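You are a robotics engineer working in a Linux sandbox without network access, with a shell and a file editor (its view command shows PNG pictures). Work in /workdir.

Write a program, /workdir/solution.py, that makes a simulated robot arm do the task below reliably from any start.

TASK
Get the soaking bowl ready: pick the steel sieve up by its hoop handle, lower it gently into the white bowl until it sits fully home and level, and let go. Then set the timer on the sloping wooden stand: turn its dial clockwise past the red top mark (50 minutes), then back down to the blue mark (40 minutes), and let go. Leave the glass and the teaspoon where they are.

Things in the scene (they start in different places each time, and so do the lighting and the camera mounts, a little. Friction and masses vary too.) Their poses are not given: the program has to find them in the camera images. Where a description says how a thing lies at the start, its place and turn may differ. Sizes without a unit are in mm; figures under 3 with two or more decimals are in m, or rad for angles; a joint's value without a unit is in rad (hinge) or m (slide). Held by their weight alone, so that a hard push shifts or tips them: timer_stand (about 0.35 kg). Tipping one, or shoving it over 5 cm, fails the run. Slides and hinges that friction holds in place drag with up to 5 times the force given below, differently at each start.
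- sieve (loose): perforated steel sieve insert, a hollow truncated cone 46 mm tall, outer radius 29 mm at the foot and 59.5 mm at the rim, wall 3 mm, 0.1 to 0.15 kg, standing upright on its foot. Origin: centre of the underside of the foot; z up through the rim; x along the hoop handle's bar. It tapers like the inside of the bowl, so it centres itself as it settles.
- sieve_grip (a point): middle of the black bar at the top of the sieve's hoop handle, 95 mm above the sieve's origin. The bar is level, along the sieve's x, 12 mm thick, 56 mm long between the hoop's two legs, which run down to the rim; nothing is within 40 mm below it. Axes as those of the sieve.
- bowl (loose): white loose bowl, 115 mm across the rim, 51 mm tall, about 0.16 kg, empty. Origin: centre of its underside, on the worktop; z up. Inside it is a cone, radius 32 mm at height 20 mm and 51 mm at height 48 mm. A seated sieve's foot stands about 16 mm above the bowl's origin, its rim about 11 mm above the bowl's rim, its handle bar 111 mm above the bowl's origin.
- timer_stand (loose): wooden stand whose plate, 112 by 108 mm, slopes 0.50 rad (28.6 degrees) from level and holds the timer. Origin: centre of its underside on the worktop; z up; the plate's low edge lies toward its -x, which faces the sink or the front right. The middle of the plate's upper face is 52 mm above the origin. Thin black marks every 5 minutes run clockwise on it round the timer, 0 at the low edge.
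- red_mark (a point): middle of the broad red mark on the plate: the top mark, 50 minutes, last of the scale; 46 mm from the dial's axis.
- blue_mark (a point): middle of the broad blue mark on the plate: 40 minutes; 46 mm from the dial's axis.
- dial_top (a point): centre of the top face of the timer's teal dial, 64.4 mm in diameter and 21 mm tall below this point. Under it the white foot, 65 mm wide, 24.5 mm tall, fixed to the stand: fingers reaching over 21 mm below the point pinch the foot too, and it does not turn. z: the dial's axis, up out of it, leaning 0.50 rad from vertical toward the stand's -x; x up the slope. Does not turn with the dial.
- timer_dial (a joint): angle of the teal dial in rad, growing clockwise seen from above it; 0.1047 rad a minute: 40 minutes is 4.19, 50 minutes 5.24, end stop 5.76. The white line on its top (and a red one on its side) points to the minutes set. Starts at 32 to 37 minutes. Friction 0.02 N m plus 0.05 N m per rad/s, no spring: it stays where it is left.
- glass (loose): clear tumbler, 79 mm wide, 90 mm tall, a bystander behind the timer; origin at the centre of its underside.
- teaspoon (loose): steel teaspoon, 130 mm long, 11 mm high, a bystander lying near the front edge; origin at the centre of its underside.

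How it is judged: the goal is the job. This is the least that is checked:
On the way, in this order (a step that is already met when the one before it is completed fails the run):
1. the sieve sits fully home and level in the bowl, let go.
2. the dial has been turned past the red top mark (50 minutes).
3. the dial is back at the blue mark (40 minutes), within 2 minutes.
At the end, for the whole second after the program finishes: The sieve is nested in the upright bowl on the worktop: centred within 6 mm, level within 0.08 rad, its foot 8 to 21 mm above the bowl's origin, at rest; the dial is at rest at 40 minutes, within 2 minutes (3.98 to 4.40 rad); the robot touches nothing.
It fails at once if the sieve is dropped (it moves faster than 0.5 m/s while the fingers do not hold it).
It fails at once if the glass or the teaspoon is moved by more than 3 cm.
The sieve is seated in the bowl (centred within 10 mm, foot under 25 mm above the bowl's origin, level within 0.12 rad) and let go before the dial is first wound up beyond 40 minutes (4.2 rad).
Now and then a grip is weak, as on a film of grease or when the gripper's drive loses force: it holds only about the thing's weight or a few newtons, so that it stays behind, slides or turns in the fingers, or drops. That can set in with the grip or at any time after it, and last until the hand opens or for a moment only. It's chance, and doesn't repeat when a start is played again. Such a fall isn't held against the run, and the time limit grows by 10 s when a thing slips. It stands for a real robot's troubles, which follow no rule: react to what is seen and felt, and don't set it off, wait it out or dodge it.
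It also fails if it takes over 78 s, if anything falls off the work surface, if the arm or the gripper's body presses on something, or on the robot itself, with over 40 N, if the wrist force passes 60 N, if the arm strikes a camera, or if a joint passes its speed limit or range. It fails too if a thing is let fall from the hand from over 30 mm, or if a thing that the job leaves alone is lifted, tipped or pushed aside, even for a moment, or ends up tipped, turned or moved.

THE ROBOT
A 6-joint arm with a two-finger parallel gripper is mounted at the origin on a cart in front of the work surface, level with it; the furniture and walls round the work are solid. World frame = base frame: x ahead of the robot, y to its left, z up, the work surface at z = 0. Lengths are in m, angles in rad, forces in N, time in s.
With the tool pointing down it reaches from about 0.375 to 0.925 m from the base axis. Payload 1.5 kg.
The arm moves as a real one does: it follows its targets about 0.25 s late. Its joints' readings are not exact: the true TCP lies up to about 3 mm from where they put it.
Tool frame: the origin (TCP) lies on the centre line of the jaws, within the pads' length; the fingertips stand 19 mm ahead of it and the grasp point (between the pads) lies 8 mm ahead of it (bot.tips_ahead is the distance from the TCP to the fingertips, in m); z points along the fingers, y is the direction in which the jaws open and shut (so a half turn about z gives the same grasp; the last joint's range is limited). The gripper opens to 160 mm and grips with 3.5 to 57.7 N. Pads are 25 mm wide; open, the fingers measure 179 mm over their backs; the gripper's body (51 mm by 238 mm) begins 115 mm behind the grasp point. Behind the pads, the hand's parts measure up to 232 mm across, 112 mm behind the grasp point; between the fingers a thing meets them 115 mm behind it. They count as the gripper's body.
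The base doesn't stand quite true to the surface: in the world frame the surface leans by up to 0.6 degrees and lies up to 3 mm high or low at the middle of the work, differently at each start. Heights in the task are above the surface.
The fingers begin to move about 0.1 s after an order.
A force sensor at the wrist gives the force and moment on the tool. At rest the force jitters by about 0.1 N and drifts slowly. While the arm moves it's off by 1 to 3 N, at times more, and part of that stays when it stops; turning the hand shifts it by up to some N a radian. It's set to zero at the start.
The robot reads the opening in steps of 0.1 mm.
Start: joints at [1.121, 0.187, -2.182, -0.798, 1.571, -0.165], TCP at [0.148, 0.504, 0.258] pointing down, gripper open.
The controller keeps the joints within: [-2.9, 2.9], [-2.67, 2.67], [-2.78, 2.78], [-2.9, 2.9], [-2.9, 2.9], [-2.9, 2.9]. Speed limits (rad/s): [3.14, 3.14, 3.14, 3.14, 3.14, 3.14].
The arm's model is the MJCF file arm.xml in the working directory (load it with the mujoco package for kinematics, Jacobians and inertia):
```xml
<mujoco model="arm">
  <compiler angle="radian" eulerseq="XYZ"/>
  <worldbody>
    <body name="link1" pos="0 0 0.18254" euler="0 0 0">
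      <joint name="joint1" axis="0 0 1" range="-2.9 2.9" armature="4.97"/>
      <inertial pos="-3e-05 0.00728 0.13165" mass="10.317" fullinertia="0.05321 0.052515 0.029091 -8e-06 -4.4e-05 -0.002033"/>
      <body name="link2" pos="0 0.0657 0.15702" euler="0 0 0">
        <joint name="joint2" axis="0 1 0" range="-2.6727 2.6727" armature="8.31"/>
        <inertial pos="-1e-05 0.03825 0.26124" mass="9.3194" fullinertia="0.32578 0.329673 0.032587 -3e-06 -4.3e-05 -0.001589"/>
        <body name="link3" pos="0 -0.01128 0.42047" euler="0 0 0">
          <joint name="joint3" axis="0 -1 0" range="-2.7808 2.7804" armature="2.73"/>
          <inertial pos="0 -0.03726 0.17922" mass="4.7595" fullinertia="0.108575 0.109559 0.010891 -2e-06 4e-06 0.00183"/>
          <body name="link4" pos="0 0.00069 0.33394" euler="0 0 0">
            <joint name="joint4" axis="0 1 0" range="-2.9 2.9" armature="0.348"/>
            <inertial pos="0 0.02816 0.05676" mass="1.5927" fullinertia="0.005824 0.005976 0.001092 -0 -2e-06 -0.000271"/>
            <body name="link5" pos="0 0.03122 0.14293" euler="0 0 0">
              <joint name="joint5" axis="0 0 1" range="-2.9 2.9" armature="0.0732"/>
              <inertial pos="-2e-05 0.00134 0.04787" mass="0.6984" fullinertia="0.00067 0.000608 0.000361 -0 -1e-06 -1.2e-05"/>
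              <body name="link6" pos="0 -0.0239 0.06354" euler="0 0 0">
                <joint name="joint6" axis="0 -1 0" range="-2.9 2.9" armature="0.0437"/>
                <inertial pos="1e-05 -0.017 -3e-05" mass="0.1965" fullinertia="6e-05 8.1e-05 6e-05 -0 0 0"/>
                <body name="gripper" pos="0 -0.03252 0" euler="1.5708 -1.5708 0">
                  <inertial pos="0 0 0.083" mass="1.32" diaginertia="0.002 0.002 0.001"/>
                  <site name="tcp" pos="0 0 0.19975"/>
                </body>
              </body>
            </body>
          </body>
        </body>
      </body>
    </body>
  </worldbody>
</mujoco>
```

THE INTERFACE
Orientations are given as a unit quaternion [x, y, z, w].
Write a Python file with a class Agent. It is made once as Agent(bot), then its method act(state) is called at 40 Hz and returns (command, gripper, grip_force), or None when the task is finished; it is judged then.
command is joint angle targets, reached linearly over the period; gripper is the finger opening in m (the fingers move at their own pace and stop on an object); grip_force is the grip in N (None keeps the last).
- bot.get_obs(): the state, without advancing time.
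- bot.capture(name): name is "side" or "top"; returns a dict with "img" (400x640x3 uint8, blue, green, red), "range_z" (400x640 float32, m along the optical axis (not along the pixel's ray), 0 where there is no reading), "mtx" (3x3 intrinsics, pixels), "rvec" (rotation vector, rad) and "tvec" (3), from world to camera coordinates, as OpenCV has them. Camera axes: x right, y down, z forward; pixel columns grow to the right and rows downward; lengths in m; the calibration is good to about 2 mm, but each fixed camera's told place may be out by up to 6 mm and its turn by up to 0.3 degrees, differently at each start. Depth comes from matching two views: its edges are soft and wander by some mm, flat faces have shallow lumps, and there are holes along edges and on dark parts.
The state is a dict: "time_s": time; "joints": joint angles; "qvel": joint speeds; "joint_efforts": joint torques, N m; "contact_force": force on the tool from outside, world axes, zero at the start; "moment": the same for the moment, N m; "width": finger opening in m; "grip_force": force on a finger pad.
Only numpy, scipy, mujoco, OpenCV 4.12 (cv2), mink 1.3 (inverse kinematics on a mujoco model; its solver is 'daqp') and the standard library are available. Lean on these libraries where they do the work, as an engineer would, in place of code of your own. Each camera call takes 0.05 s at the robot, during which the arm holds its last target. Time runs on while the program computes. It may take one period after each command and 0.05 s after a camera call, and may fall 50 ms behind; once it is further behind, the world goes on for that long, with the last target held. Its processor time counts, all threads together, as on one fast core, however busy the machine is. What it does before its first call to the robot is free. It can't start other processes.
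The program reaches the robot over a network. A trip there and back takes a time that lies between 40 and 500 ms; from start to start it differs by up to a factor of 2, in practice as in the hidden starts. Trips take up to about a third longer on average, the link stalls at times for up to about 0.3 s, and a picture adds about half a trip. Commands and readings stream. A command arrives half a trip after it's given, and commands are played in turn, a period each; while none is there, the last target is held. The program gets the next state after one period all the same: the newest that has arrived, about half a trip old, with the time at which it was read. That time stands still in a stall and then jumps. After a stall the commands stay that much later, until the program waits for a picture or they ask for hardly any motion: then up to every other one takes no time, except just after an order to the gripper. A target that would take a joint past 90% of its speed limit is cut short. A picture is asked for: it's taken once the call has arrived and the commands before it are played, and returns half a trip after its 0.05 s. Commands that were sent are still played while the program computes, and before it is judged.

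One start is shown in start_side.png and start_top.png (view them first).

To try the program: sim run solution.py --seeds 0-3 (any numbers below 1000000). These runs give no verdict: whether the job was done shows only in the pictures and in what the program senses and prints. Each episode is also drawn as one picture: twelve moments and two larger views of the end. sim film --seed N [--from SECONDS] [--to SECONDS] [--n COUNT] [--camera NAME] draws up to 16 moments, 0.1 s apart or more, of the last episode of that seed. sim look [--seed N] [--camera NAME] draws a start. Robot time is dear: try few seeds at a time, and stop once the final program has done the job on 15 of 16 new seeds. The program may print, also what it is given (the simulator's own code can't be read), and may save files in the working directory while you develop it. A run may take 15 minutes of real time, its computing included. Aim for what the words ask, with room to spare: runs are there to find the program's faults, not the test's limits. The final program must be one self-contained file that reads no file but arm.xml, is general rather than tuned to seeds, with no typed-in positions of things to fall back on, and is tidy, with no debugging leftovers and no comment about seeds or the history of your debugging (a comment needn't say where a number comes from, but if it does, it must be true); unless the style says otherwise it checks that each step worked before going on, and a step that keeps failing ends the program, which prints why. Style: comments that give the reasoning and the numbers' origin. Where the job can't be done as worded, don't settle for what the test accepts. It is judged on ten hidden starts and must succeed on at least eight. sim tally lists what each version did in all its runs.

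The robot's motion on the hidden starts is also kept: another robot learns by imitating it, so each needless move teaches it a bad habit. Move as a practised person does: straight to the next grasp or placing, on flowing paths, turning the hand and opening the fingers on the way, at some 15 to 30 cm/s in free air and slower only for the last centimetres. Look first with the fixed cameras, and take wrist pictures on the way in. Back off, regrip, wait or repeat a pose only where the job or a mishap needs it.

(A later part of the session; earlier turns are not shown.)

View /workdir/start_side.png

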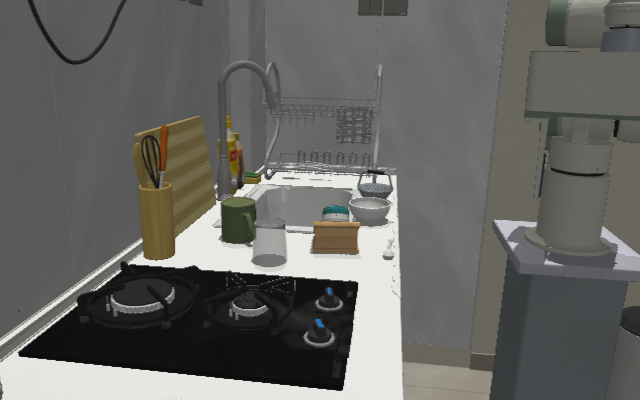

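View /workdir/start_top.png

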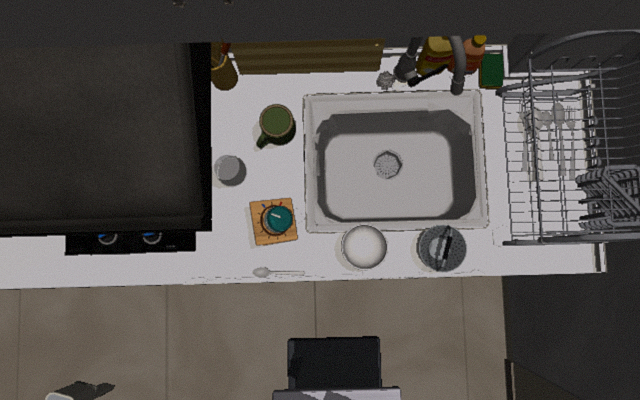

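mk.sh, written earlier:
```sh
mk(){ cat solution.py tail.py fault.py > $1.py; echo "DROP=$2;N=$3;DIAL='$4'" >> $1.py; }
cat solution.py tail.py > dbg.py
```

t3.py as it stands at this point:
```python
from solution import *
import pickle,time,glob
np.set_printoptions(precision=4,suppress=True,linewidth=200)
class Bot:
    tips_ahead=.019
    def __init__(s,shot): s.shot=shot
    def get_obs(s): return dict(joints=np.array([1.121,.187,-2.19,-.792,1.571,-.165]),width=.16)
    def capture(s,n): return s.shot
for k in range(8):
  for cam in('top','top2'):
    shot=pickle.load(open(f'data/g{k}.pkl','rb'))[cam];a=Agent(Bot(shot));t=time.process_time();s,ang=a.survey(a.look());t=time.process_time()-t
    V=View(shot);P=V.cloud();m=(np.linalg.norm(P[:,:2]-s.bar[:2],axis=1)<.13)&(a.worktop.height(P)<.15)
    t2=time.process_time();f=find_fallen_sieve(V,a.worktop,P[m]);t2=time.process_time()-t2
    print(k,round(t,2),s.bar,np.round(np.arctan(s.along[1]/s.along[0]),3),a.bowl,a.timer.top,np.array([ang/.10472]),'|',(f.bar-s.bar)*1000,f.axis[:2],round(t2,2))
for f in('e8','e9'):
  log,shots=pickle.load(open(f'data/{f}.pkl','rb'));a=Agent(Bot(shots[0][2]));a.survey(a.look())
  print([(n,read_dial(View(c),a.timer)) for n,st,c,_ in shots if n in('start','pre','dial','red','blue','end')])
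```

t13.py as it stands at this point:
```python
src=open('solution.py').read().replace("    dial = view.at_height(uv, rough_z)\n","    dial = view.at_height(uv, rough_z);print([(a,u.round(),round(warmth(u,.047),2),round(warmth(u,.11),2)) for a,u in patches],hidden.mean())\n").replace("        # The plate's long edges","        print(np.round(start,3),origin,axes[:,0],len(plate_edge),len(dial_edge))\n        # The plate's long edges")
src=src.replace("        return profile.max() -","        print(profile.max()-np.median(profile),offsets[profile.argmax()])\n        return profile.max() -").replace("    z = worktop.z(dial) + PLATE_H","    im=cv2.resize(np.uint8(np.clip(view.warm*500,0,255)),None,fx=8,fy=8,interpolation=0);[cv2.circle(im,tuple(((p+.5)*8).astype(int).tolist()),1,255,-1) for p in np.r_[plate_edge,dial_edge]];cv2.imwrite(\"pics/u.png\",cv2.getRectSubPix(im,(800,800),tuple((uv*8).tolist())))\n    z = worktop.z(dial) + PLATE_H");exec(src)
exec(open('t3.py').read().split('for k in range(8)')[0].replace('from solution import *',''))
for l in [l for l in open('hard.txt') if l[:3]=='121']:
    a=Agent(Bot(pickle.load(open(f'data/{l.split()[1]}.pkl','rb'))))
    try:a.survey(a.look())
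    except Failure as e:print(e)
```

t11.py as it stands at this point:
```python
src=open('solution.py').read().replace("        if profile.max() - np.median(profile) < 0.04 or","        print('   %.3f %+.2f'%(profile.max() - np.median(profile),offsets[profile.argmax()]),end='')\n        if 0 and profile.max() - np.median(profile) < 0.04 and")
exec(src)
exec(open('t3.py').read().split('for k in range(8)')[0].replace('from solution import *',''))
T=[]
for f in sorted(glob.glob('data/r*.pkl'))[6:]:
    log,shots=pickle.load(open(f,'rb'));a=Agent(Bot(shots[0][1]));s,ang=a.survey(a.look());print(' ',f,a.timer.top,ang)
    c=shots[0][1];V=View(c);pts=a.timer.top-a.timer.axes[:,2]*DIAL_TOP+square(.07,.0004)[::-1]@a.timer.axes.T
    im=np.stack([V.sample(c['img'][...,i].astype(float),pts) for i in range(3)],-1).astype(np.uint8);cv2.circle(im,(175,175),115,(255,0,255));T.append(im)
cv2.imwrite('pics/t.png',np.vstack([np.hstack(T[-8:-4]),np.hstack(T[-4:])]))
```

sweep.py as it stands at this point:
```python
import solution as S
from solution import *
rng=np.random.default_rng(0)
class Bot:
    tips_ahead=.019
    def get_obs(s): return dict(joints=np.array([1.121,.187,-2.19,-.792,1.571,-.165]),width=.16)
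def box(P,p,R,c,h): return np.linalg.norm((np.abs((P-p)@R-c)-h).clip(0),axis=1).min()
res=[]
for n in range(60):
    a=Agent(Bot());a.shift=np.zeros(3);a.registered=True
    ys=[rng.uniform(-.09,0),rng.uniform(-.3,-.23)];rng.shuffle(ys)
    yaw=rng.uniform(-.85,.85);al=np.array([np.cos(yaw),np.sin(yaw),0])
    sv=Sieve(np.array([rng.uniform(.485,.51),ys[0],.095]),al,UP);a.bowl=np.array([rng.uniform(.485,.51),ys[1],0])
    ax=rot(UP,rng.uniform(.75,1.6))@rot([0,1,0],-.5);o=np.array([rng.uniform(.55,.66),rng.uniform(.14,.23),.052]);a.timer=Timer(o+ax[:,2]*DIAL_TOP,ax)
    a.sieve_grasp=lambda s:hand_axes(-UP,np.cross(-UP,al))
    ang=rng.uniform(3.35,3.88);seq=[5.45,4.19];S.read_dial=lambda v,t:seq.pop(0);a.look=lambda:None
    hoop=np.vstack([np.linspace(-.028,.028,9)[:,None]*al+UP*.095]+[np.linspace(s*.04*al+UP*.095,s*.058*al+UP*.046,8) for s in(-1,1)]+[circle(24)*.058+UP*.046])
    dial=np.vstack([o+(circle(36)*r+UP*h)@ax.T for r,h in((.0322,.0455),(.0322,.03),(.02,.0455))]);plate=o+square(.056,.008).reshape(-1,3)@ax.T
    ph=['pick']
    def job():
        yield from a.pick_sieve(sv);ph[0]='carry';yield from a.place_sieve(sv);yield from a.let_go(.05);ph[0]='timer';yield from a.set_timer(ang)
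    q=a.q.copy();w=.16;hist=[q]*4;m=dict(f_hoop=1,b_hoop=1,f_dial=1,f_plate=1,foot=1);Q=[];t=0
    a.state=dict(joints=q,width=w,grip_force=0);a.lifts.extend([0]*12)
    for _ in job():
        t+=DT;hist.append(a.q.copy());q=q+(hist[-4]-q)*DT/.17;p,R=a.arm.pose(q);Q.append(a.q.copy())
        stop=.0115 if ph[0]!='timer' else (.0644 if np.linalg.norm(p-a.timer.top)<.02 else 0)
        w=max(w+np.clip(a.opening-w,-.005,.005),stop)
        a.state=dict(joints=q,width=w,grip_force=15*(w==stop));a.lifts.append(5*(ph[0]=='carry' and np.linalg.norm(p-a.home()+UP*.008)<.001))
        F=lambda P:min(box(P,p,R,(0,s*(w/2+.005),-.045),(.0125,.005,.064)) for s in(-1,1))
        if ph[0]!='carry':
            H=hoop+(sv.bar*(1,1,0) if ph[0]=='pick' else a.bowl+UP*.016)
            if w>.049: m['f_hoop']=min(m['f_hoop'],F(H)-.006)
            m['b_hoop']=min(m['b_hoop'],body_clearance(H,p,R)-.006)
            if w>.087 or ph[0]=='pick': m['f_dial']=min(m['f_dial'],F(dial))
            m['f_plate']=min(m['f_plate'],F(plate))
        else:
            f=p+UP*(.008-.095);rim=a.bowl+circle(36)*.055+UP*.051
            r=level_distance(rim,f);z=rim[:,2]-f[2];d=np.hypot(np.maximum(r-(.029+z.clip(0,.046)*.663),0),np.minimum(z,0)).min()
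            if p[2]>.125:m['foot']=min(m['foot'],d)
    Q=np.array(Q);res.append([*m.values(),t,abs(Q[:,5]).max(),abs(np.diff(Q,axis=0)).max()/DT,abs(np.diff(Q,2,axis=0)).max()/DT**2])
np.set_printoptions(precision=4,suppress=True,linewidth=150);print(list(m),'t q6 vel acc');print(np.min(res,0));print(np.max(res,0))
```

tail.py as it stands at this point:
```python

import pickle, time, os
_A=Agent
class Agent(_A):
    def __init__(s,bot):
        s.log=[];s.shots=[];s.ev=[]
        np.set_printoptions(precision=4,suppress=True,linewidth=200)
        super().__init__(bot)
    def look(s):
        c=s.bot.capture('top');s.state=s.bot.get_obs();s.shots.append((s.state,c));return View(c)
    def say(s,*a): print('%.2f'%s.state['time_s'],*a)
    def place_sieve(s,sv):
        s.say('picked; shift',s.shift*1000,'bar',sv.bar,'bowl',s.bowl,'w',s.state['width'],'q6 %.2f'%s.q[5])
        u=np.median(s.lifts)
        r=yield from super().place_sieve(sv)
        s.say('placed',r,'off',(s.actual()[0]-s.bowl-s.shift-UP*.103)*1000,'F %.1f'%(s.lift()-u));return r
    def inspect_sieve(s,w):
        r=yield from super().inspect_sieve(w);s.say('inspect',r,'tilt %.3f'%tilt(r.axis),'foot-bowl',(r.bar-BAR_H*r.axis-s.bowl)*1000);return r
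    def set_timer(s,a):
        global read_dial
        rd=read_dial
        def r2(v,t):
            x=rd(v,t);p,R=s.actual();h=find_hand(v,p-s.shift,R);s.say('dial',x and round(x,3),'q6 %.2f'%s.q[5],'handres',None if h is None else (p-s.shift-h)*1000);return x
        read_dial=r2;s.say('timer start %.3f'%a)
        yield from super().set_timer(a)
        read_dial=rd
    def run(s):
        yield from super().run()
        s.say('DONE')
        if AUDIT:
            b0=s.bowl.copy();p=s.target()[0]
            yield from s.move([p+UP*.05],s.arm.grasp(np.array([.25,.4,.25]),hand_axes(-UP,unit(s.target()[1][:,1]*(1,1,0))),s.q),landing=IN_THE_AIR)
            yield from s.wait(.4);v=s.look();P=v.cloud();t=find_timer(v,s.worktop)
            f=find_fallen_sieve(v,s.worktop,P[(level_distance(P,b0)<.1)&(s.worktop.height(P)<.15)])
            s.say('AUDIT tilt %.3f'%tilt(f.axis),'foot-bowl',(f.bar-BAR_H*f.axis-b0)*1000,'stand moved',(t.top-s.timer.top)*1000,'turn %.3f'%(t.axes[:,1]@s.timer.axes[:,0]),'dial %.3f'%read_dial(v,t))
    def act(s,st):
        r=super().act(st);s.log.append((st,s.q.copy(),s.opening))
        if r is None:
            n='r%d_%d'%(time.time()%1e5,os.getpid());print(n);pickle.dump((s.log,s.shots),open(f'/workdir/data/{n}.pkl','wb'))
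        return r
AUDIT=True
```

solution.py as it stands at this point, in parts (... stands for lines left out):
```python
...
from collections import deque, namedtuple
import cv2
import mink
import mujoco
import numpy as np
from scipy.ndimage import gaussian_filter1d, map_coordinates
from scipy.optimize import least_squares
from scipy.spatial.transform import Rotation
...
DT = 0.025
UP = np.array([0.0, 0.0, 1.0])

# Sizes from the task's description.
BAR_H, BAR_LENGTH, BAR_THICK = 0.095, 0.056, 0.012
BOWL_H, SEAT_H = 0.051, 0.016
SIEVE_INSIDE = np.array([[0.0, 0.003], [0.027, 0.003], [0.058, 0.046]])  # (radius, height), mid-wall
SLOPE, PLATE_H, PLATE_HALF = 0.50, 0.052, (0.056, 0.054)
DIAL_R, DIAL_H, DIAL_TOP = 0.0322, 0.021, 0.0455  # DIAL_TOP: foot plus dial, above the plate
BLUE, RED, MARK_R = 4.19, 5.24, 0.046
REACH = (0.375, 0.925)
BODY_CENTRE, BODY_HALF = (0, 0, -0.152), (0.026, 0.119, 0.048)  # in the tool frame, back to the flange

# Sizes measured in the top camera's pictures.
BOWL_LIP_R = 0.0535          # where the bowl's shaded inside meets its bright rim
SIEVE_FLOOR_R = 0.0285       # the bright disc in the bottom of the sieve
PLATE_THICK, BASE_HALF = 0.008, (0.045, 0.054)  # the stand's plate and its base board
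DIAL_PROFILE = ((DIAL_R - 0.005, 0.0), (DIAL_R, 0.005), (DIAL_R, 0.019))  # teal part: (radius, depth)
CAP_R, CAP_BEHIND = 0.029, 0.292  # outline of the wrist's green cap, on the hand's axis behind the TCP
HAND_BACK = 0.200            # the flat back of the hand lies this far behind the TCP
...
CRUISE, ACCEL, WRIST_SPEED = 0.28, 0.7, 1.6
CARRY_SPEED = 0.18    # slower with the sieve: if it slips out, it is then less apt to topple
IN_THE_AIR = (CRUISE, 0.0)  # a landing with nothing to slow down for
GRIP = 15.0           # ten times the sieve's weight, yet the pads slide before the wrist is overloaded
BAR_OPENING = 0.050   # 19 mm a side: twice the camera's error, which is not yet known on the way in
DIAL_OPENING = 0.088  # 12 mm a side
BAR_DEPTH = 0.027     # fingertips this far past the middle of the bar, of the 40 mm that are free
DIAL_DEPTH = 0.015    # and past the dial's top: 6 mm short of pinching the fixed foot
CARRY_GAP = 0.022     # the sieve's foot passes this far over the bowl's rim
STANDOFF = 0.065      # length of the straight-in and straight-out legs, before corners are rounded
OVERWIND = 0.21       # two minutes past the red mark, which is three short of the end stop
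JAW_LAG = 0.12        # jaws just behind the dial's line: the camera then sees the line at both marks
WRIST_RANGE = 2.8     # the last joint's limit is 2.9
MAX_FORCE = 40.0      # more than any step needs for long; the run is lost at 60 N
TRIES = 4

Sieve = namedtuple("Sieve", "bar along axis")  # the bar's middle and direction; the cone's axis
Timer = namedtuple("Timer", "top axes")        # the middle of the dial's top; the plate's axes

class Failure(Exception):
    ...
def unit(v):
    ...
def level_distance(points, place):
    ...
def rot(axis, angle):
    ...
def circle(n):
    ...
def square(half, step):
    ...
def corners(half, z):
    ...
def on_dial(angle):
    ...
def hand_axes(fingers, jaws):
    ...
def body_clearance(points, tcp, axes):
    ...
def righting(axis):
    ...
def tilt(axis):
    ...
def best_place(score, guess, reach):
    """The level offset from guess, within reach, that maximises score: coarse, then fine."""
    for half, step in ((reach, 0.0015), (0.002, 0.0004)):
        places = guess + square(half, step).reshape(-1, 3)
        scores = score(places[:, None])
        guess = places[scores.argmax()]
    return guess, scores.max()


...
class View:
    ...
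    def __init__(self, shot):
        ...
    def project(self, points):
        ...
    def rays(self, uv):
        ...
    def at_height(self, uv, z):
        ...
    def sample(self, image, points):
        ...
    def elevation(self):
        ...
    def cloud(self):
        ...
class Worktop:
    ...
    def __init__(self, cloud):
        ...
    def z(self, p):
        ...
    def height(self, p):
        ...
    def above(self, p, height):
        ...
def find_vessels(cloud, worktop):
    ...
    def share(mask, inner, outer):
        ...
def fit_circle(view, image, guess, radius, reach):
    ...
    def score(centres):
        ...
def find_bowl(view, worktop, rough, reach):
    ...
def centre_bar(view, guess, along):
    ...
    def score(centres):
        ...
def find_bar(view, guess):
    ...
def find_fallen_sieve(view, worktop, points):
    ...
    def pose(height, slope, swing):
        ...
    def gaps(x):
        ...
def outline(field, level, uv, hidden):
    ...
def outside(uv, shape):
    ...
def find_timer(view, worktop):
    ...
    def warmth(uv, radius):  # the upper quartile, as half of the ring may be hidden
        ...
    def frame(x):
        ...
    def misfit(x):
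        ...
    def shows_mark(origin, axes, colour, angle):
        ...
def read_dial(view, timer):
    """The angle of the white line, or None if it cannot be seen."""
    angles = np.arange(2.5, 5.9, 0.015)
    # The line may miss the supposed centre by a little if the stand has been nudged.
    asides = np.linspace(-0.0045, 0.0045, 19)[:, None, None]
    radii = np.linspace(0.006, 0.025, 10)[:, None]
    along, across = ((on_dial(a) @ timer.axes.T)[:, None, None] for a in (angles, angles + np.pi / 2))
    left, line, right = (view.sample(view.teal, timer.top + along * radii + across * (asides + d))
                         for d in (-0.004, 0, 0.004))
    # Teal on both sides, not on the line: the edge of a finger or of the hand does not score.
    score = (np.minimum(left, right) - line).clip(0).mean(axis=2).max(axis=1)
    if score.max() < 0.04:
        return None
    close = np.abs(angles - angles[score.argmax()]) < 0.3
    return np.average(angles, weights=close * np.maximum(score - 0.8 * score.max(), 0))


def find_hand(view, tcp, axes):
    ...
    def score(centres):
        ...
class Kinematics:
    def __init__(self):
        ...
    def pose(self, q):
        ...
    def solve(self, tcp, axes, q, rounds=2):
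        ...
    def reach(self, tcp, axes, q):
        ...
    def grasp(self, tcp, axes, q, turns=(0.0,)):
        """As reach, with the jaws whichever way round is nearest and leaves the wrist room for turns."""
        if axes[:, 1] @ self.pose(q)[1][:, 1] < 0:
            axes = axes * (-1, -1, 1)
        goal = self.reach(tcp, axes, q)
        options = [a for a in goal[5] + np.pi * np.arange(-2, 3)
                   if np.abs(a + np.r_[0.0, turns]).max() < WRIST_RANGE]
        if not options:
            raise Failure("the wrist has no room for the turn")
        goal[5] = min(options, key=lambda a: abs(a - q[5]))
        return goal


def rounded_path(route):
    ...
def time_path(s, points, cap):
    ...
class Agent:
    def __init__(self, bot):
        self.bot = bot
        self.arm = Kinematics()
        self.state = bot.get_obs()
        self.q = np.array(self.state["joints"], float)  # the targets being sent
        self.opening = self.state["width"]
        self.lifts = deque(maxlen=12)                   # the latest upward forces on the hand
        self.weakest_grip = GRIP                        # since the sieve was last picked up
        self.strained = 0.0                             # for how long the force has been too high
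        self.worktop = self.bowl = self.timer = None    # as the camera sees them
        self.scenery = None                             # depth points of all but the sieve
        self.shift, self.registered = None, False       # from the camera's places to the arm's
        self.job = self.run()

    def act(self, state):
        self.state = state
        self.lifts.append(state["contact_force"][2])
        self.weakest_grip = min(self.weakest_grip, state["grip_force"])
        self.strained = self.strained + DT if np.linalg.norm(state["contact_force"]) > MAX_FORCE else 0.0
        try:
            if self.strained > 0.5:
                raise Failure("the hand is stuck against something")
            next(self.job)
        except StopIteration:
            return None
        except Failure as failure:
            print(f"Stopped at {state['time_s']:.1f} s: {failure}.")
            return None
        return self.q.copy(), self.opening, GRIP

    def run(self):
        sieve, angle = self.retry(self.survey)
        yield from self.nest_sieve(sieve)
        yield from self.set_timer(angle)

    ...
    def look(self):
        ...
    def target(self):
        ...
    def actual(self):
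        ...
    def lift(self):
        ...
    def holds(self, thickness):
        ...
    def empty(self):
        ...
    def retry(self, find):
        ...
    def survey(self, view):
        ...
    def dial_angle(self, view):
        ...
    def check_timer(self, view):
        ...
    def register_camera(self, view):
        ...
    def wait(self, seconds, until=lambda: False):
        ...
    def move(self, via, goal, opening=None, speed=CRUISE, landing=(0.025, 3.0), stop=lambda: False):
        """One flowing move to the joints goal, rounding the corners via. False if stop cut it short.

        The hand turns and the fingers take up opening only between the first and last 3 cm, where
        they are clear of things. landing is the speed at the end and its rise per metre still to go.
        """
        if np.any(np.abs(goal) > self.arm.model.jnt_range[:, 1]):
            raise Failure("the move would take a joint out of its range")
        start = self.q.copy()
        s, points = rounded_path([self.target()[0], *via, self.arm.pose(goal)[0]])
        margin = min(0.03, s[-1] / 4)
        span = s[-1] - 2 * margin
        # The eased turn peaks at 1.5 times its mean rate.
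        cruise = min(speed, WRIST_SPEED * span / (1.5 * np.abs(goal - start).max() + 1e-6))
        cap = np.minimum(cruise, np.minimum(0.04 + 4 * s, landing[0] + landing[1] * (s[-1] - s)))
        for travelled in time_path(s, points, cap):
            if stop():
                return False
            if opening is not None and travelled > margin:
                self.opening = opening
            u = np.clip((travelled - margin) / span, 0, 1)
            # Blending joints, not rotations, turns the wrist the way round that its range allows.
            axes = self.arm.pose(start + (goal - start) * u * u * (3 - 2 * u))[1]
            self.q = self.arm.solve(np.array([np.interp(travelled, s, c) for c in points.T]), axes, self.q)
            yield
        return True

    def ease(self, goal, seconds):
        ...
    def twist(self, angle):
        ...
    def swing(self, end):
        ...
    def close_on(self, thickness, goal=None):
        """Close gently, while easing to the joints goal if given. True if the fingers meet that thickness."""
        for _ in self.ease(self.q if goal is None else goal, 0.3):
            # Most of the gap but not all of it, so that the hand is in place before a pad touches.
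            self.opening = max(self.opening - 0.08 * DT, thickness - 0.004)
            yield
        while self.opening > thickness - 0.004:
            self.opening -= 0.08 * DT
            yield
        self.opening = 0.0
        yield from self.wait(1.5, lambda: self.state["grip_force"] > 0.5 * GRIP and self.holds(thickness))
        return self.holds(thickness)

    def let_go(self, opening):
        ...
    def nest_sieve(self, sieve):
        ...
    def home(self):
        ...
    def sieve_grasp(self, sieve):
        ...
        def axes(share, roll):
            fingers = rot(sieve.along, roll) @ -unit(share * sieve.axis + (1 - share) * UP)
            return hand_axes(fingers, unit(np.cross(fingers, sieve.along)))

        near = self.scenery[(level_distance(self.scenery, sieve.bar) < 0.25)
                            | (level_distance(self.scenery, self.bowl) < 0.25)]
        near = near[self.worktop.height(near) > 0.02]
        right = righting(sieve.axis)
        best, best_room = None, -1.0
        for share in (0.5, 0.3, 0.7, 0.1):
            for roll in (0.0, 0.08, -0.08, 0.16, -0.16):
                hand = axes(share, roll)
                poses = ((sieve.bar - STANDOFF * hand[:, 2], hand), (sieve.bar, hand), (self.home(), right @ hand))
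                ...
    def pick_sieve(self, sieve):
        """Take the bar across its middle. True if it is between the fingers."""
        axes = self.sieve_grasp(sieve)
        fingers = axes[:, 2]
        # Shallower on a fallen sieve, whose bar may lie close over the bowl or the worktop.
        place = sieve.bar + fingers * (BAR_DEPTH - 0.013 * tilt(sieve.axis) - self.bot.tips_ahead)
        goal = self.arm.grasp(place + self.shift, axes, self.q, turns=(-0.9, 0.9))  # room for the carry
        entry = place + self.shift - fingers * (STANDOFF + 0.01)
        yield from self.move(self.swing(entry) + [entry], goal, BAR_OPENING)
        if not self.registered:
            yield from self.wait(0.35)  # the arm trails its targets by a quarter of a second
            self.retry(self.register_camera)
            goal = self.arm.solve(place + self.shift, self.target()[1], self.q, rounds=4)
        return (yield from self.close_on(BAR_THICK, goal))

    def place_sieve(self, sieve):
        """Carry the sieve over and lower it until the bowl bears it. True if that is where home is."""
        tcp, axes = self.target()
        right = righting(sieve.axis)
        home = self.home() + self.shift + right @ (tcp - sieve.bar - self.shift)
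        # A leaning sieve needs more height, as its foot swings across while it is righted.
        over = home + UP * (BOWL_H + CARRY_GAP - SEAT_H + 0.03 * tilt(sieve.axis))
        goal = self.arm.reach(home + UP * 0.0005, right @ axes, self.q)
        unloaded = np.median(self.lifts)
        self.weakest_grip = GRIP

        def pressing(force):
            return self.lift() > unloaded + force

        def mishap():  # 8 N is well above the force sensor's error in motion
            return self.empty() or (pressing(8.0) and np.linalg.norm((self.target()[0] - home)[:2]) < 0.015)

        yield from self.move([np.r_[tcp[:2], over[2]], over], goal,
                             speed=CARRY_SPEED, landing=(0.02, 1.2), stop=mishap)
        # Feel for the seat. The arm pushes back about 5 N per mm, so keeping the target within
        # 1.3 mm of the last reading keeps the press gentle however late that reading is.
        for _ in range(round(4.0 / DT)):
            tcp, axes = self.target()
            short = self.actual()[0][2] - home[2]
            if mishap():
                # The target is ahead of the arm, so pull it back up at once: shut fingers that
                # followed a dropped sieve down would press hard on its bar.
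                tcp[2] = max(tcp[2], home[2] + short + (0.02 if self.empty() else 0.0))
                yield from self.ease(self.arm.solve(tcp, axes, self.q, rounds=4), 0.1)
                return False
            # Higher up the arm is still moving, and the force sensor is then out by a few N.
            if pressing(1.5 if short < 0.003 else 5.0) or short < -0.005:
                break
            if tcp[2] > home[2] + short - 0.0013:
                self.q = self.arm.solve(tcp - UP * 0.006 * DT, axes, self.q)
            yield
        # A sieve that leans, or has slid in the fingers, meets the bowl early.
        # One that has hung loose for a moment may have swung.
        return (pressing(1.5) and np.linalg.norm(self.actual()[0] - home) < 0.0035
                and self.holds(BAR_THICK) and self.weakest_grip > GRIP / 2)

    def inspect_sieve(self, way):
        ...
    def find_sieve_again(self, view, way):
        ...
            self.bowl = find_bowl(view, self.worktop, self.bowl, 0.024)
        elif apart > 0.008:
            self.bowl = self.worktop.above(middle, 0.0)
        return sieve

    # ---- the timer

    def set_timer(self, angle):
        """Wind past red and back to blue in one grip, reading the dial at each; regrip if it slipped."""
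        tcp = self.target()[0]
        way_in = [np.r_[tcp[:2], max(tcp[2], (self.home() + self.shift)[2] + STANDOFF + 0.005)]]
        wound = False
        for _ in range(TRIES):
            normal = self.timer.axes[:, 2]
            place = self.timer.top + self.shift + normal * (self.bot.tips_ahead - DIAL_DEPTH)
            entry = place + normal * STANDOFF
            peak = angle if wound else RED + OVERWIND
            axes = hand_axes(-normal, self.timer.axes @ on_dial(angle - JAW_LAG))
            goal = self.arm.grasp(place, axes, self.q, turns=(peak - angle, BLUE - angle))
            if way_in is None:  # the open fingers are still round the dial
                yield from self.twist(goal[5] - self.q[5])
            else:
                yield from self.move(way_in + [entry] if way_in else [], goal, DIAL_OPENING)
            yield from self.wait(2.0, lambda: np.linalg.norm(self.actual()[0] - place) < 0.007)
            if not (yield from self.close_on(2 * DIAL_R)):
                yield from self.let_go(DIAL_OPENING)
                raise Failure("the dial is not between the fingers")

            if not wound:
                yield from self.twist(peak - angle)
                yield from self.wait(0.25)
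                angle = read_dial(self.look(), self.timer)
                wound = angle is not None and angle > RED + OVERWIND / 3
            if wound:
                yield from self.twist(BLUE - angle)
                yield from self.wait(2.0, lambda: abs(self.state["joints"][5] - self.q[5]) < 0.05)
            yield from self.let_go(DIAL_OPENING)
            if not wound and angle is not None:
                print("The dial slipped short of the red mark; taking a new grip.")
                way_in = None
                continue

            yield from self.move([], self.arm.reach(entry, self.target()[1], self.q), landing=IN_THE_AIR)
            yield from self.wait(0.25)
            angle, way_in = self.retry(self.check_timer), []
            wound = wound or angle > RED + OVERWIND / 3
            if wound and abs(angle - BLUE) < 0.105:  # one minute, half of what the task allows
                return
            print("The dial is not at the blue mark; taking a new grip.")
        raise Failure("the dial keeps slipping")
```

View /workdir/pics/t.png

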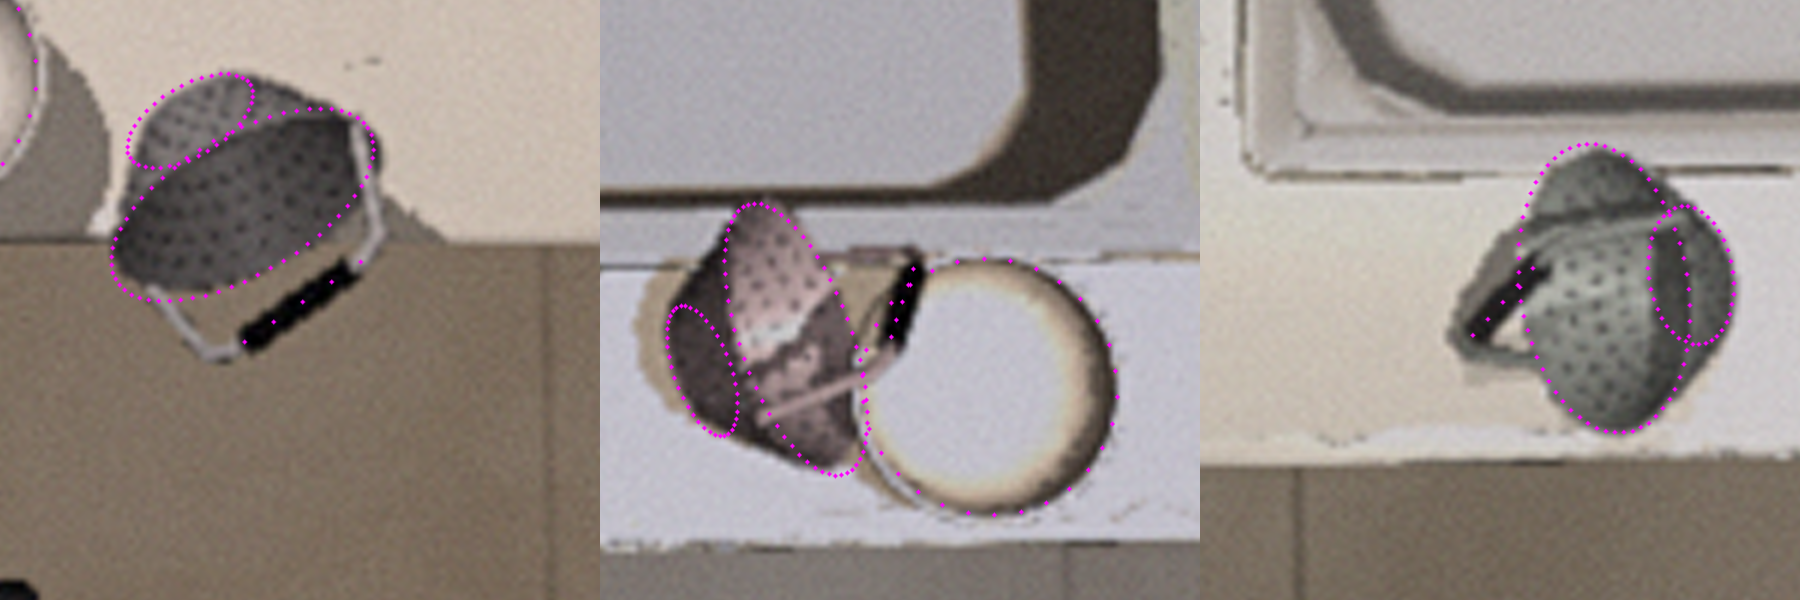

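```bash
cd /workdir; python - <<'E'
exec(open('rep.py').read())
cut('''            if mishap():
                # The target''','''            if tcp[2] > home[2] + short - 0.0013''','''            if self.empty() or (short > 0.003 and pressing(5.0)):
                # The target is ahead of the arm, so pull it back up at once: shut fingers that
                # followed a dropped sieve down would press hard on its bar.
                tcp[2] = max(tcp[2], home[2] + short + (0.02 if self.empty() else 0.0))
                yield from self.ease(self.arm.solve(tcp, axes, self.q, rounds=4), 0.1)
                return False
            # Trust a light touch only near home: higher up the arm is moving and the sensor is off.
            if (short <= 0.003 and pressing(1.5)) or short < -0.005:
                break
''')
rep('''        self.weakest_grip = min(self.weakest_grip, state["grip_force"])
''','''        if np.abs(state["qvel"]).max() > 0.05:
            self.weakest_grip = min(self.weakest_grip, state["grip_force"])
''')
rep("# since the sieve was last picked up","# while moving, since the sieve was picked up")
rep('self.state["grip_force"] > 0.5 * GRIP and self.holds','self.state["grip_force"] > 3.0 and self.holds')
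cut('''        for _ in self.ease(self.q if goal is None''','''        self.opening = 0.0''','''        # At 8 cm/s the pads take longer to arrive than the hand takes to settle.
        easing = self.ease(self.q if goal is None else goal, 0.3)
        for self.opening in np.arange(self.opening, thickness - 0.004, -0.08 * DT):
            next(easing, None)
            yield
''')
rep("for self.opening in np.arange(self.opening, thickness - 0.004, -0.08 * DT):\n","for opening in np.arange(self.opening, thickness - 0.004, -0.08 * DT):\n            self.opening = opening\n")
rep('''        """One flowing move to the joints goal, rounding the corners via. False if stop cut it short.''','''        """One flowing move to the joints goal, rounding the corners via, unless stop cuts it short.''')
rep('''            if stop():
                return False''','''            if stop():
                return''')
rep('''axes, self.q)
            yield
        return True
''','''axes, self.q)
            yield
''')
rep('"""The level offset from guess, within reach, that maximises score: coarse, then fine."""','"""The place level with guess and within reach that maximises score, and that score."""')
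save()
E
sed -i 's/rng.uniform(.75,1.6)/rng.uniform(.45,1.9)/; s/rng.uniform(.55,.66),rng.uniform(.14,.23)/rng.uniform(.48,.68),rng.uniform(.145,.28)/; s/range(60)/range(150)/; s/rng.uniform(-.09,0),rng.uniform(-.3,-.23)/rng.uniform(-.1,.005),rng.uniform(-.305,-.23)/; s/a.look=lambda:None/a.look=lambda:None;a.check_timer=lambda v:4.19/; s/t,abs(Q\[:,5\]).max()/t,abs(Q[:,2]).max(),abs(Q[:,3]).max(),abs(Q[:,5]).max()/' sweep.py; python sweep.py
cat > t15.py <<'E'
src=open('solution.py').read().replace("    if score.max() < 0.04:","    print('%.2f/%.2f'%(score.max(),np.median(view.sample(view.teal,timer.top+square(.015,.003)))),end=' ')\n    if score.max() < 0.04:")
exec(src)
exec(open('t3.py').read().split('for k in range(8)')[0].replace('from solution import *',''))
for l in open('hard.txt'):
    a=Agent(Bot(pickle.load(open(f'data/{l.split()[1]}.pkl','rb'))));a.survey(a.look());e=(View(a.bot.shot).eye-a.timer.top)@a.timer.axes;d=e[:2]/e[2]*.111
    print(l.split()[0],[round(1000*float(((d+r*on_dial(5.45)[:2])@on_dial(5.45-lag-np.pi/2)[:2])-.0255),1) for lag in(.12,.3) for r in(.006,.025)])
A=Kinematics()
for f in sorted(glob.glob('data/r*.pkl')):
    log,shots=pickle.load(open(f,'rb'));a=Agent(Bot(shots[0][1]));a.survey(a.look())
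    for st,c in shots[2:]:
        if abs(st['width']-.064)<.003:print(round(read_dial(View(c),a.timer),2),end=' | ')
    print()
E
python t15.py
```

```text
0.17/0.28 104 [7.8, 5.5, 12.4, 6.8]
0.19/0.29 105 [5.3, 3.1, 8.1, 2.5]
0.17/0.28 106 [-1.3, -3.6, 4.1, -1.5]
0.16/0.26 110 [2.8, 0.5, 5.9, 0.3]
0.19/0.28 111 [12.8, 10.5, 15.1, 9.5]
0.09/0.11 115 [2.6, 0.3, 6.3, 0.7]
0.12/0.16 121 [1.6, -0.7, 6.8, 1.2]
0.19/0.26 123 [2.8, 0.5, 5.7, 0.1]
0.19/0.27 129 [4.0, 1.7, 6.7, 1.1]
0.17/0.28 131 [-1.4, -3.7, 2.6, -3.0]
0.17/0.29 132 [13.0, 10.8, 15.0, 9.4]
0.12/0.13 135 [11.3, 9.0, 14.8, 9.2]
0.18/0.29 137 [15.6, 13.3, 18.6, 13.0]
0.18/0.27 140 [9.1, 6.8, 11.9, 6.3]
0.19/0.27 141 [15.4, 13.1, 16.2, 10.5]
0.15/0.20 142 [8.4, 6.1, 9.4, 3.8]
0.13/0.17 146 [17.8, 15.5, 20.7, 15.1]
0.18/0.28 148 [3.7, 1.4, 6.4, 0.8]
0.16/0.25 154 [2.1, -0.2, 6.7, 1.1]
0.17/0.26 156 [14.3, 12.0, 15.9, 10.3]
0.17/0.27 0.16/0.26 5.44 | 
0.20/0.28 0.18/0.28 5.44 | 
0.18/0.27 0.16/0.26 5.44 | 
0.17/0.27 0.14/0.25 5.47 | 
0.18/0.29 0.12/0.29 4.86 | 0.14/0.29 5.47 | 
0.18/0.29 
0.12/0.18 
0.18/0.28 
0.18/0.29 
0.12/0.18 
0.18/0.28 
0.17/0.29 0.16/0.28 5.4 | 
0.17/0.29 
0.15/0.17 0.12/0.19 5.42 | 
0.18/0.27 
0.19/0.29 
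0.13/0.17 0.07/0.19 4.64 | 0.10/0.19 5.67 | 
Traceback (most recent call last):
  File "/workdir/sweep.py", line 24, in <module>
    for _ in job():
             ~~~^^
  File "/workdir/sweep.py", line 21, in job
    yield from a.pick_sieve(sv);ph[0]='carry';yield from a.place_sieve(sv);yield from a.let_go(.05);ph[0]='timer';yield from a.set_timer(ang)
                                                                                                                  ^^^^^^^^^^^^^^^^^^^^^^^^^^^
  File "/workdir/solution.py", line 872, in set_timer
    yield from self.move([], self.arm.reach(entry, self.target()[1], self.q), landing=IN_THE_AIR)
  File "/workdir/solution.py", line 645, in move
    raise Failure("the move would take a joint out of its range")
solution.Failure: the move would take a joint out of its range
```

```bash
cd /workdir; cat > t16.py <<'E'
from solution import *
A=Kinematics();q0=np.array([0,.6,-2.3,-1.3,1.57,0])
for x,y in((.48,.13),(.48,.2),(.48,.255),(.52,.13),(.55,.13)):
  for yaw in(.5,.7,.9,1.1,1.3):
    ax=rot(UP,yaw)@rot([0,1,0],-.5);n=ax[:,2];R=hand_axes(-n,ax[:,1]);p=np.array([x,y,.096])
    print(x,y,yaw,[A.grasp(p+n*d,R,q0)[[2,3]].round(2).tolist() for d in(0,.03,.065)])
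E
python t16.py
```

```text
0.48 0.13 0.5 [[-2.62, -2.69], [-2.7, -2.7], [-2.79, -2.69]]
0.48 0.13 0.7 [[-2.63, -2.55], [-2.7, -2.53], [-2.77, -2.48]]
0.48 0.13 0.9 [[-2.62, -2.36], [-2.68, -2.29], [-2.73, -2.18]]
0.48 0.13 1.1 [[-2.6, -2.1], [-2.64, -2.0], [-2.67, -1.85]]
0.48 0.13 1.3 [[-2.55, -1.82], [-2.57, -1.7], [-2.57, -1.53]]
0.48 0.2 0.5 [[-2.55, -2.62], [-2.63, -2.62], [-2.71, -2.62]]
0.48 0.2 0.7 [[-2.56, -2.53], [-2.63, -2.52], [-2.71, -2.49]]
0.48 0.2 0.9 [[-2.56, -2.38], [-2.63, -2.35], [-2.69, -2.27]]
0.48 0.2 1.1 [[-2.55, -2.18], [-2.6, -2.11], [-2.64, -1.99]]
0.48 0.2 1.3 [[-2.52, -1.93], [-2.55, -1.83], [-2.57, -1.69]]
0.48 0.255 0.5 [[-2.48, -2.52], [-2.56, -2.53], [-2.64, -2.51]]
0.48 0.255 0.7 [[-2.49, -2.47], [-2.56, -2.46], [-2.64, -2.44]]
0.48 0.255 0.9 [[-2.5, -2.36], [-2.56, -2.33], [-2.63, -2.28]]
0.48 0.255 1.1 [[-2.49, -2.19], [-2.54, -2.14], [-2.59, -2.04]]
0.48 0.255 1.3 [[-2.46, -1.98], [-2.5, -1.89], [-2.54, -1.77]]
0.52 0.13 0.5 [[-2.52, -2.48], [-2.59, -2.48], [-2.66, -2.44]]
0.52 0.13 0.7 [[-2.52, -2.36], [-2.58, -2.33], [-2.65, -2.26]]
0.52 0.13 0.9 [[-2.51, -2.17], [-2.56, -2.11], [-2.61, -2.01]]
0.52 0.13 1.1 [[-2.48, -1.95], [-2.51, -1.86], [-2.54, -1.73]]
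0.52 0.13 1.3 [[-2.43, -1.69], [-2.45, -1.59], [-2.45, -1.44]]
0.55 0.13 0.5 [[-2.43, -2.36], [-2.5, -2.34], [-2.57, -2.3]]
0.55 0.13 0.7 [[-2.43, -2.23], [-2.49, -2.2], [-2.56, -2.14]]
0.55 0.13 0.9 [[-2.42, -2.06], [-2.47, -2.0], [-2.51, -1.91]]
0.55 0.13 1.1 [[-2.39, -1.85], [-2.42, -1.77], [-2.45, -1.65]]
0.55 0.13 1.3 [[-2.34, -1.61], [-2.36, -1.51], [-2.36, -1.39]]
```

```bash
cd /workdir; python - <<'E'
exec(open('rep.py').read())
cut("    def set_timer","@@END" if 0 else '        raise Failure("the dial keeps slipping")','''    def set_timer(self, angle):
        """Wind past red and back to blue in one grip, then read the dial; regrip if it has slipped."""
        tcp = self.target()[0]
        clear_of_sieve = np.r_[tcp[:2], max(tcp[2], (self.home() + self.shift)[2] + BAR_STANDOFF)]
        way_in = [clear_of_sieve, self.dial_place(DIAL_STANDOFF)]
        wound = False
        for _ in range(TRIES):
            yield from self.grip_dial(angle, angle if wound else PEAK, way_in)
            taken_on_trust = False
            if not wound:
                yield from self.twist(PEAK - angle)
                yield from self.wait(0.25)
                seen = read_dial(self.look(), self.timer)
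                # The hand's edge may hide the line here, but a line that had lagged would have
                # come out from under it. Small differences are the reading's own error.
                taken_on_trust = seen is None
                angle = PEAK if taken_on_trust or seen > PEAK - 0.1 else seen
                wound = angle > RED + 0.07  # past the far edge of the broad mark
                if not wound:
                    print("The dial slipped short of the red mark; taking a new grip.")
                    yield from self.let_go(DIAL_OPENING)
                    way_in = None
                    continue
            yield from self.twist(BLUE - angle)
            yield from self.wait(2.0, lambda: abs(self.state["joints"][5] - self.q[5]) < 0.05)
            yield from self.let_go(DIAL_OPENING)
            out = self.arm.reach(self.dial_place(DIAL_STANDOFF), self.target()[1], self.q)
            yield from self.move([], out, landing=IN_THE_AIR)
            yield from self.wait(0.25)
            angle, way_in = self.retry(self.check_timer), []
            if abs(angle - BLUE) < MINUTE:  # half of what the task allows
                return angle
            wound = angle > BLUE or not taken_on_trust  # too low: it may have lagged on the way up
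            print("The dial is not at the blue mark; taking a new grip.")
''')
rep('''    def set_timer(self''','''    def dial_place(self, standoff=0.0):
        """The TCP's place for gripping the dial, or standoff further out along its axis."""
        return self.timer.top + self.shift + self.timer.axes[:, 2] * (self.bot.tips_ahead - DIAL_DEPTH + standoff)

    def grip_dial(self, angle, peak, way_in):
        """Grip the dial along its axis, with room in the wrist to turn it to peak and to blue.

        way_in is the corners to come by, or None if the open fingers are already round the dial.
        """
        place = self.dial_place()
        axes = hand_axes(-self.timer.axes[:, 2], self.timer.axes @ on_dial(angle - JAW_LAG))
        goal = self.arm.grasp(place, axes, self.q, turns=(peak - angle, BLUE - angle))
        if way_in is None:
            yield from self.twist(goal[5] - self.q[5])
        else:
            yield from self.move(way_in, goal, DIAL_OPENING)
        yield from self.wait(2.0, lambda: np.linalg.norm(self.actual()[0] - place) < 0.007)
        if not (yield from self.close_on(2 * DIAL_R)):
            yield from self.let_go(DIAL_OPENING)
            raise Failure("the dial is not between the fingers")

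    def set_timer(self''')
rep('''        yield from self.set_timer(angle)
''','''        angle = yield from self.set_timer(angle)
        print(f"Done: the sieve is in the bowl and the timer shows {angle / MINUTE:.1f} minutes.")
''')
rep("BLUE, RED, MARK_R = 4.19, 5.24, 0.046","BLUE, RED, MINUTE, MARK_R = 4.19, 5.24, 0.1047, 0.046")
cut("STANDOFF = 0.065","WRIST_RANGE",'''BAR_STANDOFF = 0.075  # the straight way in to the bar and out from it, before its corner is rounded
DIAL_STANDOFF = 0.05  # shorter, as the elbow is near its limit when the dial leans towards the base
PEAK = RED + 2 * MINUTE  # clearly past the red mark, and three minutes short of the end stop
JAW_LAG = 0.2         # jaws just behind the dial's line: the hand then hides the line least at the peak
''')
rep("fingers * (STANDOFF + 0.01)","fingers * BAR_STANDOFF")
rep("sieve.bar - STANDOFF * hand","sieve.bar - BAR_STANDOFF * hand")
rep("    if score.max() < 0.04:\n","    if score.max() < max(0.04, np.percentile(left, 90) / 3):  # a whole line scores 2/3 of the teal\n")
save()
E
python sweep.py; python t15.py 2>&1 | tail -1; OMP_NUM_THREADS=1 python t12.py | grep -c min
sed -i 's/        yield from super().set_timer(a)/        r=yield from super().set_timer(a)/; s/^        read_dial=rd$/        read_dial=rd;return r/' tail.py; . ./mk.sh; sed -n 296,420p solution.py
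```

```text
4.64 | 5.67 | 
24

    def pose(height, slope, swing):
        bar = middle + sight * (height - worktop.height(middle))
        along = unit(direction + sight * np.tan(slope))
        return Sieve(bar, along, rot(along, swing) @ unit(UP - along * along[2]))

    def gaps(x):
        bar, _, axis = pose(*x)
        rel = wall - (bar - BAR_H * axis)
        z = rel @ axis
        rz = np.c_[np.sqrt(np.abs((rel ** 2).sum(axis=1) - z ** 2)), z]
        a, side = SIEVE_INSIDE[1], SIEVE_INSIDE[2] - SIEVE_INSIDE[1]
        nearest = a + np.clip((rz - a) @ side / (side @ side), 0, 1)[:, None] * side
        return np.linalg.norm(rz - nearest, axis=1)

    leans = np.linspace(-1, 1, 9)
    seeds = [(h, slope, swing) for h in (0.077, 0.095, 0.113) for slope in leans for swing in leans]
    seeds.sort(key=lambda x: np.minimum(gaps(x), 0.012).sum())
    fits = [least_squares(gaps, x, loss="arctan", f_scale=0.005, x_scale=(0.01, 0.1, 0.1), max_nfev=30)
            for x in seeds[:3]]
    sieve = pose(*min(fits, key=lambda fit: fit.cost).x)
    if tilt(sieve.axis) < 0.3:
        # Nearly upright, the bright floor shows, and gives the lean far more finely than depth.
        guess = sieve.bar - (BAR_H - SIEVE_INSIDE[0, 1]) * sieve.axis
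        ends = view.project(sieve.bar + np.outer([-0.05, 0.05], sieve.along)).round().astype(int)
        darkness = cv2.line(-view.grey, *ends.tolist(), np.nan, thickness=6)  # the hoop blanked out
        axis = unit(sieve.bar - fit_circle(view, darkness, guess, SIEVE_FLOOR_R, 0.015))
        sieve = Sieve(sieve.bar, unit(sieve.along - axis * (sieve.along @ axis)), axis)
    return sieve


def outline(field, level, uv, hidden):
    """Sub-pixel outline of the biggest patch near pixel uv in which field exceeds level, where not hidden."""
    half, zoom = 45, 3
    u, v = np.maximum(np.round(uv).astype(int) - half, 0)
    crop = cv2.resize(field[v:v + 2 * half, u:u + 2 * half], None, fx=zoom, fy=zoom)
    contours, _ = cv2.findContours((crop > level).astype(np.uint8), cv2.RETR_EXTERNAL, cv2.CHAIN_APPROX_NONE)
    edge = (max(contours, key=cv2.contourArea)[::3, 0] + 0.5) / zoom - 0.5 + (u, v)
    edge = edge[~hidden[tuple(edge.round().astype(int).T[::-1])]]
    if len(edge) < 20:
        raise Failure("too much of the timer is hidden")
    return edge


def outside(uv, shape):
    """Signed distance of pixels uv from the convex hull of the pixels shape."""
    hull = shape[cv2.convexHull(shape.astype(np.float32), returnPoints=False)[:, 0]]
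    edges = np.roll(hull, -1, axis=0) - hull
    normals = np.c_[edges[:, 1], -edges[:, 0]] / np.hypot(*edges.T)[:, None]
    return (uv @ normals.T - (hull * normals).sum(axis=1)).max(axis=1)


def find_timer(view, worktop):
    """Fit the plate's and the dial's outlines, and check the fit against the coloured marks."""
    rough_z = worktop.middle[2] + PLATE_H + 0.033  # half way up the dial
    above_dial = view.elevation() - rough_z
    block = np.ones((5, 5), np.uint8)
    # The cooker hood can hide part of the stand, and its edge must not be taken for the stand's.
    # It is high and black; depth alone misplaces its edge.
    cover = (above_dial > 0.04) | ((view.grey < 35) & (view.teal < 0.07))
    hidden = cv2.dilate(cv2.morphologyEx(np.uint8(cover), cv2.MORPH_OPEN, block), block) > 0
    teal = cv2.morphologyEx(np.uint8((view.teal > 0.07) & (above_dial > -0.03)), cv2.MORPH_OPEN, block)
    _, _, stats, centres = cv2.connectedComponentsWithStats(teal)

    def warmth(uv, radius):  # the upper quartile, as half of the ring may be hidden
        return np.percentile(view.sample(view.warm, view.at_height(uv, rough_z) + circle(36) * radius), 75)

    # The dial is the biggest raised teal patch with wood round it.
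    patches = [(area, uv) for area, uv in zip(stats[1:, cv2.CC_STAT_AREA], centres[1:])
               if area > 150 and warmth(uv, 0.047) > warmth(uv, 0.11) + 0.06]
    if not patches:
        raise Failure("cannot find the timer")
    uv = max(patches, key=lambda patch: patch[0])[1]
    dial = view.at_height(uv, rough_z)
    teal_level = np.median(view.sample(view.teal, dial + square(0.018, 0.003))) / 2
    wood_level = 0.4 * warmth(uv, 0.047) + 0.6 * warmth(uv, 0.11)  # low enough for wood in shadow
    dial_edge = outline(view.teal, teal_level, uv, hidden)
    plate_edge = outline(np.where(view.teal > teal_level, 1, view.warm), wood_level, uv, hidden)
    z = worktop.z(dial) + PLATE_H
    plate = np.vstack([corners(PLATE_HALF, 0.0), corners(PLATE_HALF, -PLATE_THICK),
                       corners(BASE_HALF, -PLATE_H) @ rot([0, 1, 0], -SLOPE)])  # the level base shows at the sides
    drum = np.vstack([circle(24) * radius + UP * (DIAL_TOP - drop) for radius, drop in DIAL_PROFILE])

    def frame(x):
        return np.array([x[0], x[1], z]), rot(UP, x[2]) @ rot([0, 1, 0], -SLOPE)

    def misfit(x):
        # x[3:] let each outline lie evenly in or out: thresholds and rounded edges shrink them.
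        origin, axes = frame(x)
        return np.r_[outside(plate_edge, view.project(origin + plate @ axes.T)) - x[3],
                     outside(dial_edge, view.project(origin + drum @ axes.T)) - x[4]]

    def shows_mark(origin, axes, colour, angle):
        offsets = np.linspace(-0.25, 0.25, 51)
        radii = MARK_R + np.array([[-0.001], [0.001], [0.003]])  # the dial can hide a mark's inner end
        profile = view.sample(colour, origin + (on_dial(angle + offsets)[:, None] * radii) @ axes.T).mean(axis=1)
        return profile.max() - np.median(profile) > 0.08 and abs(offsets[profile.argmax()]) < 0.1

    # Try every turn of the stand; the plate's middle is uphill of the leaning dial's.
    lean = (DIAL_TOP - DIAL_H / 2) * np.sin(SLOPE)
    starts = [(dial[0] + lean * np.cos(yaw), dial[1] + lean * np.sin(yaw), yaw, 0, -1)
              for yaw in np.arange(0, 2 * np.pi, 0.25)]
    for start in sorted(starts, key=lambda x: np.abs(misfit(x)).mean())[:4]:
        origin, axes = frame(least_squares(misfit, start, loss="cauchy", f_scale=0.4, max_nfev=25,
                                           x_scale=(0.002, 0.002, 0.05, 1, 1)).x)
        # The plate's long edges give the scale's turn more finely than the marks, which only confirm it.
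        if shows_mark(origin, axes, view.red, RED) or shows_mark(origin, axes, -view.warm, BLUE):
            return Timer(origin + DIAL_TOP * axes[:, 2], axes)
    raise Failure("the timer's marks are not where its plate's outline puts them")


def read_dial(view, timer):
    """The angle of the white line, or None if it cannot be seen."""
    angles = np.arange(2.5, 5.9, 0.015)
    # The line may miss the supposed centre by a little if the stand has been nudged.
    asides = np.linspace(-0.0045, 0.0045, 19)[:, None, None]
    radii = np.linspace(0.006, 0.025, 10)[:, None]
    along, across = ((on_dial(a) @ timer.axes.T)[:, None, None] for a in (angles, angles + np.pi / 2))
    left, line, right = (view.sample(view.teal, timer.top + along * radii + across * (asides + d))
                         for d in (-0.004, 0, 0.004))
    # Teal on both sides, not on the line: the edge of a finger or of the hand does not score.
    score = (np.minimum(left, right) - line).clip(0).mean(axis=2).max(axis=1)
    if score.max() < max(0.04, np.percentile(left, 90) / 3):  # a whole line scores 2/3 of the teal
        return None
    close = np.abs(angles - angles[score.argmax()]) < 0.3
Traceback (most recent call last):
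  File "/workdir/sweep.py", line 24, in <module>
    for _ in job():
             ~~~^^
  File "/workdir/sweep.py", line 21, in job
    yield from a.pick_sieve(sv);ph[0]='carry';yield from a.place_sieve(sv);yield from a.let_go(.05);ph[0]='timer';yield from a.set_timer(ang)
                                                                                                                  ^^^^^^^^^^^^^^^^^^^^^^^^^^^
  File "/workdir/solution.py", line 887, in set_timer
    yield from self.move([], out, landing=IN_THE_AIR)
  File "/workdir/solution.py", line 647, in move
    raise Failure("the move would take a joint out of its range")
solution.Failure: the move would take a joint out of its range
```

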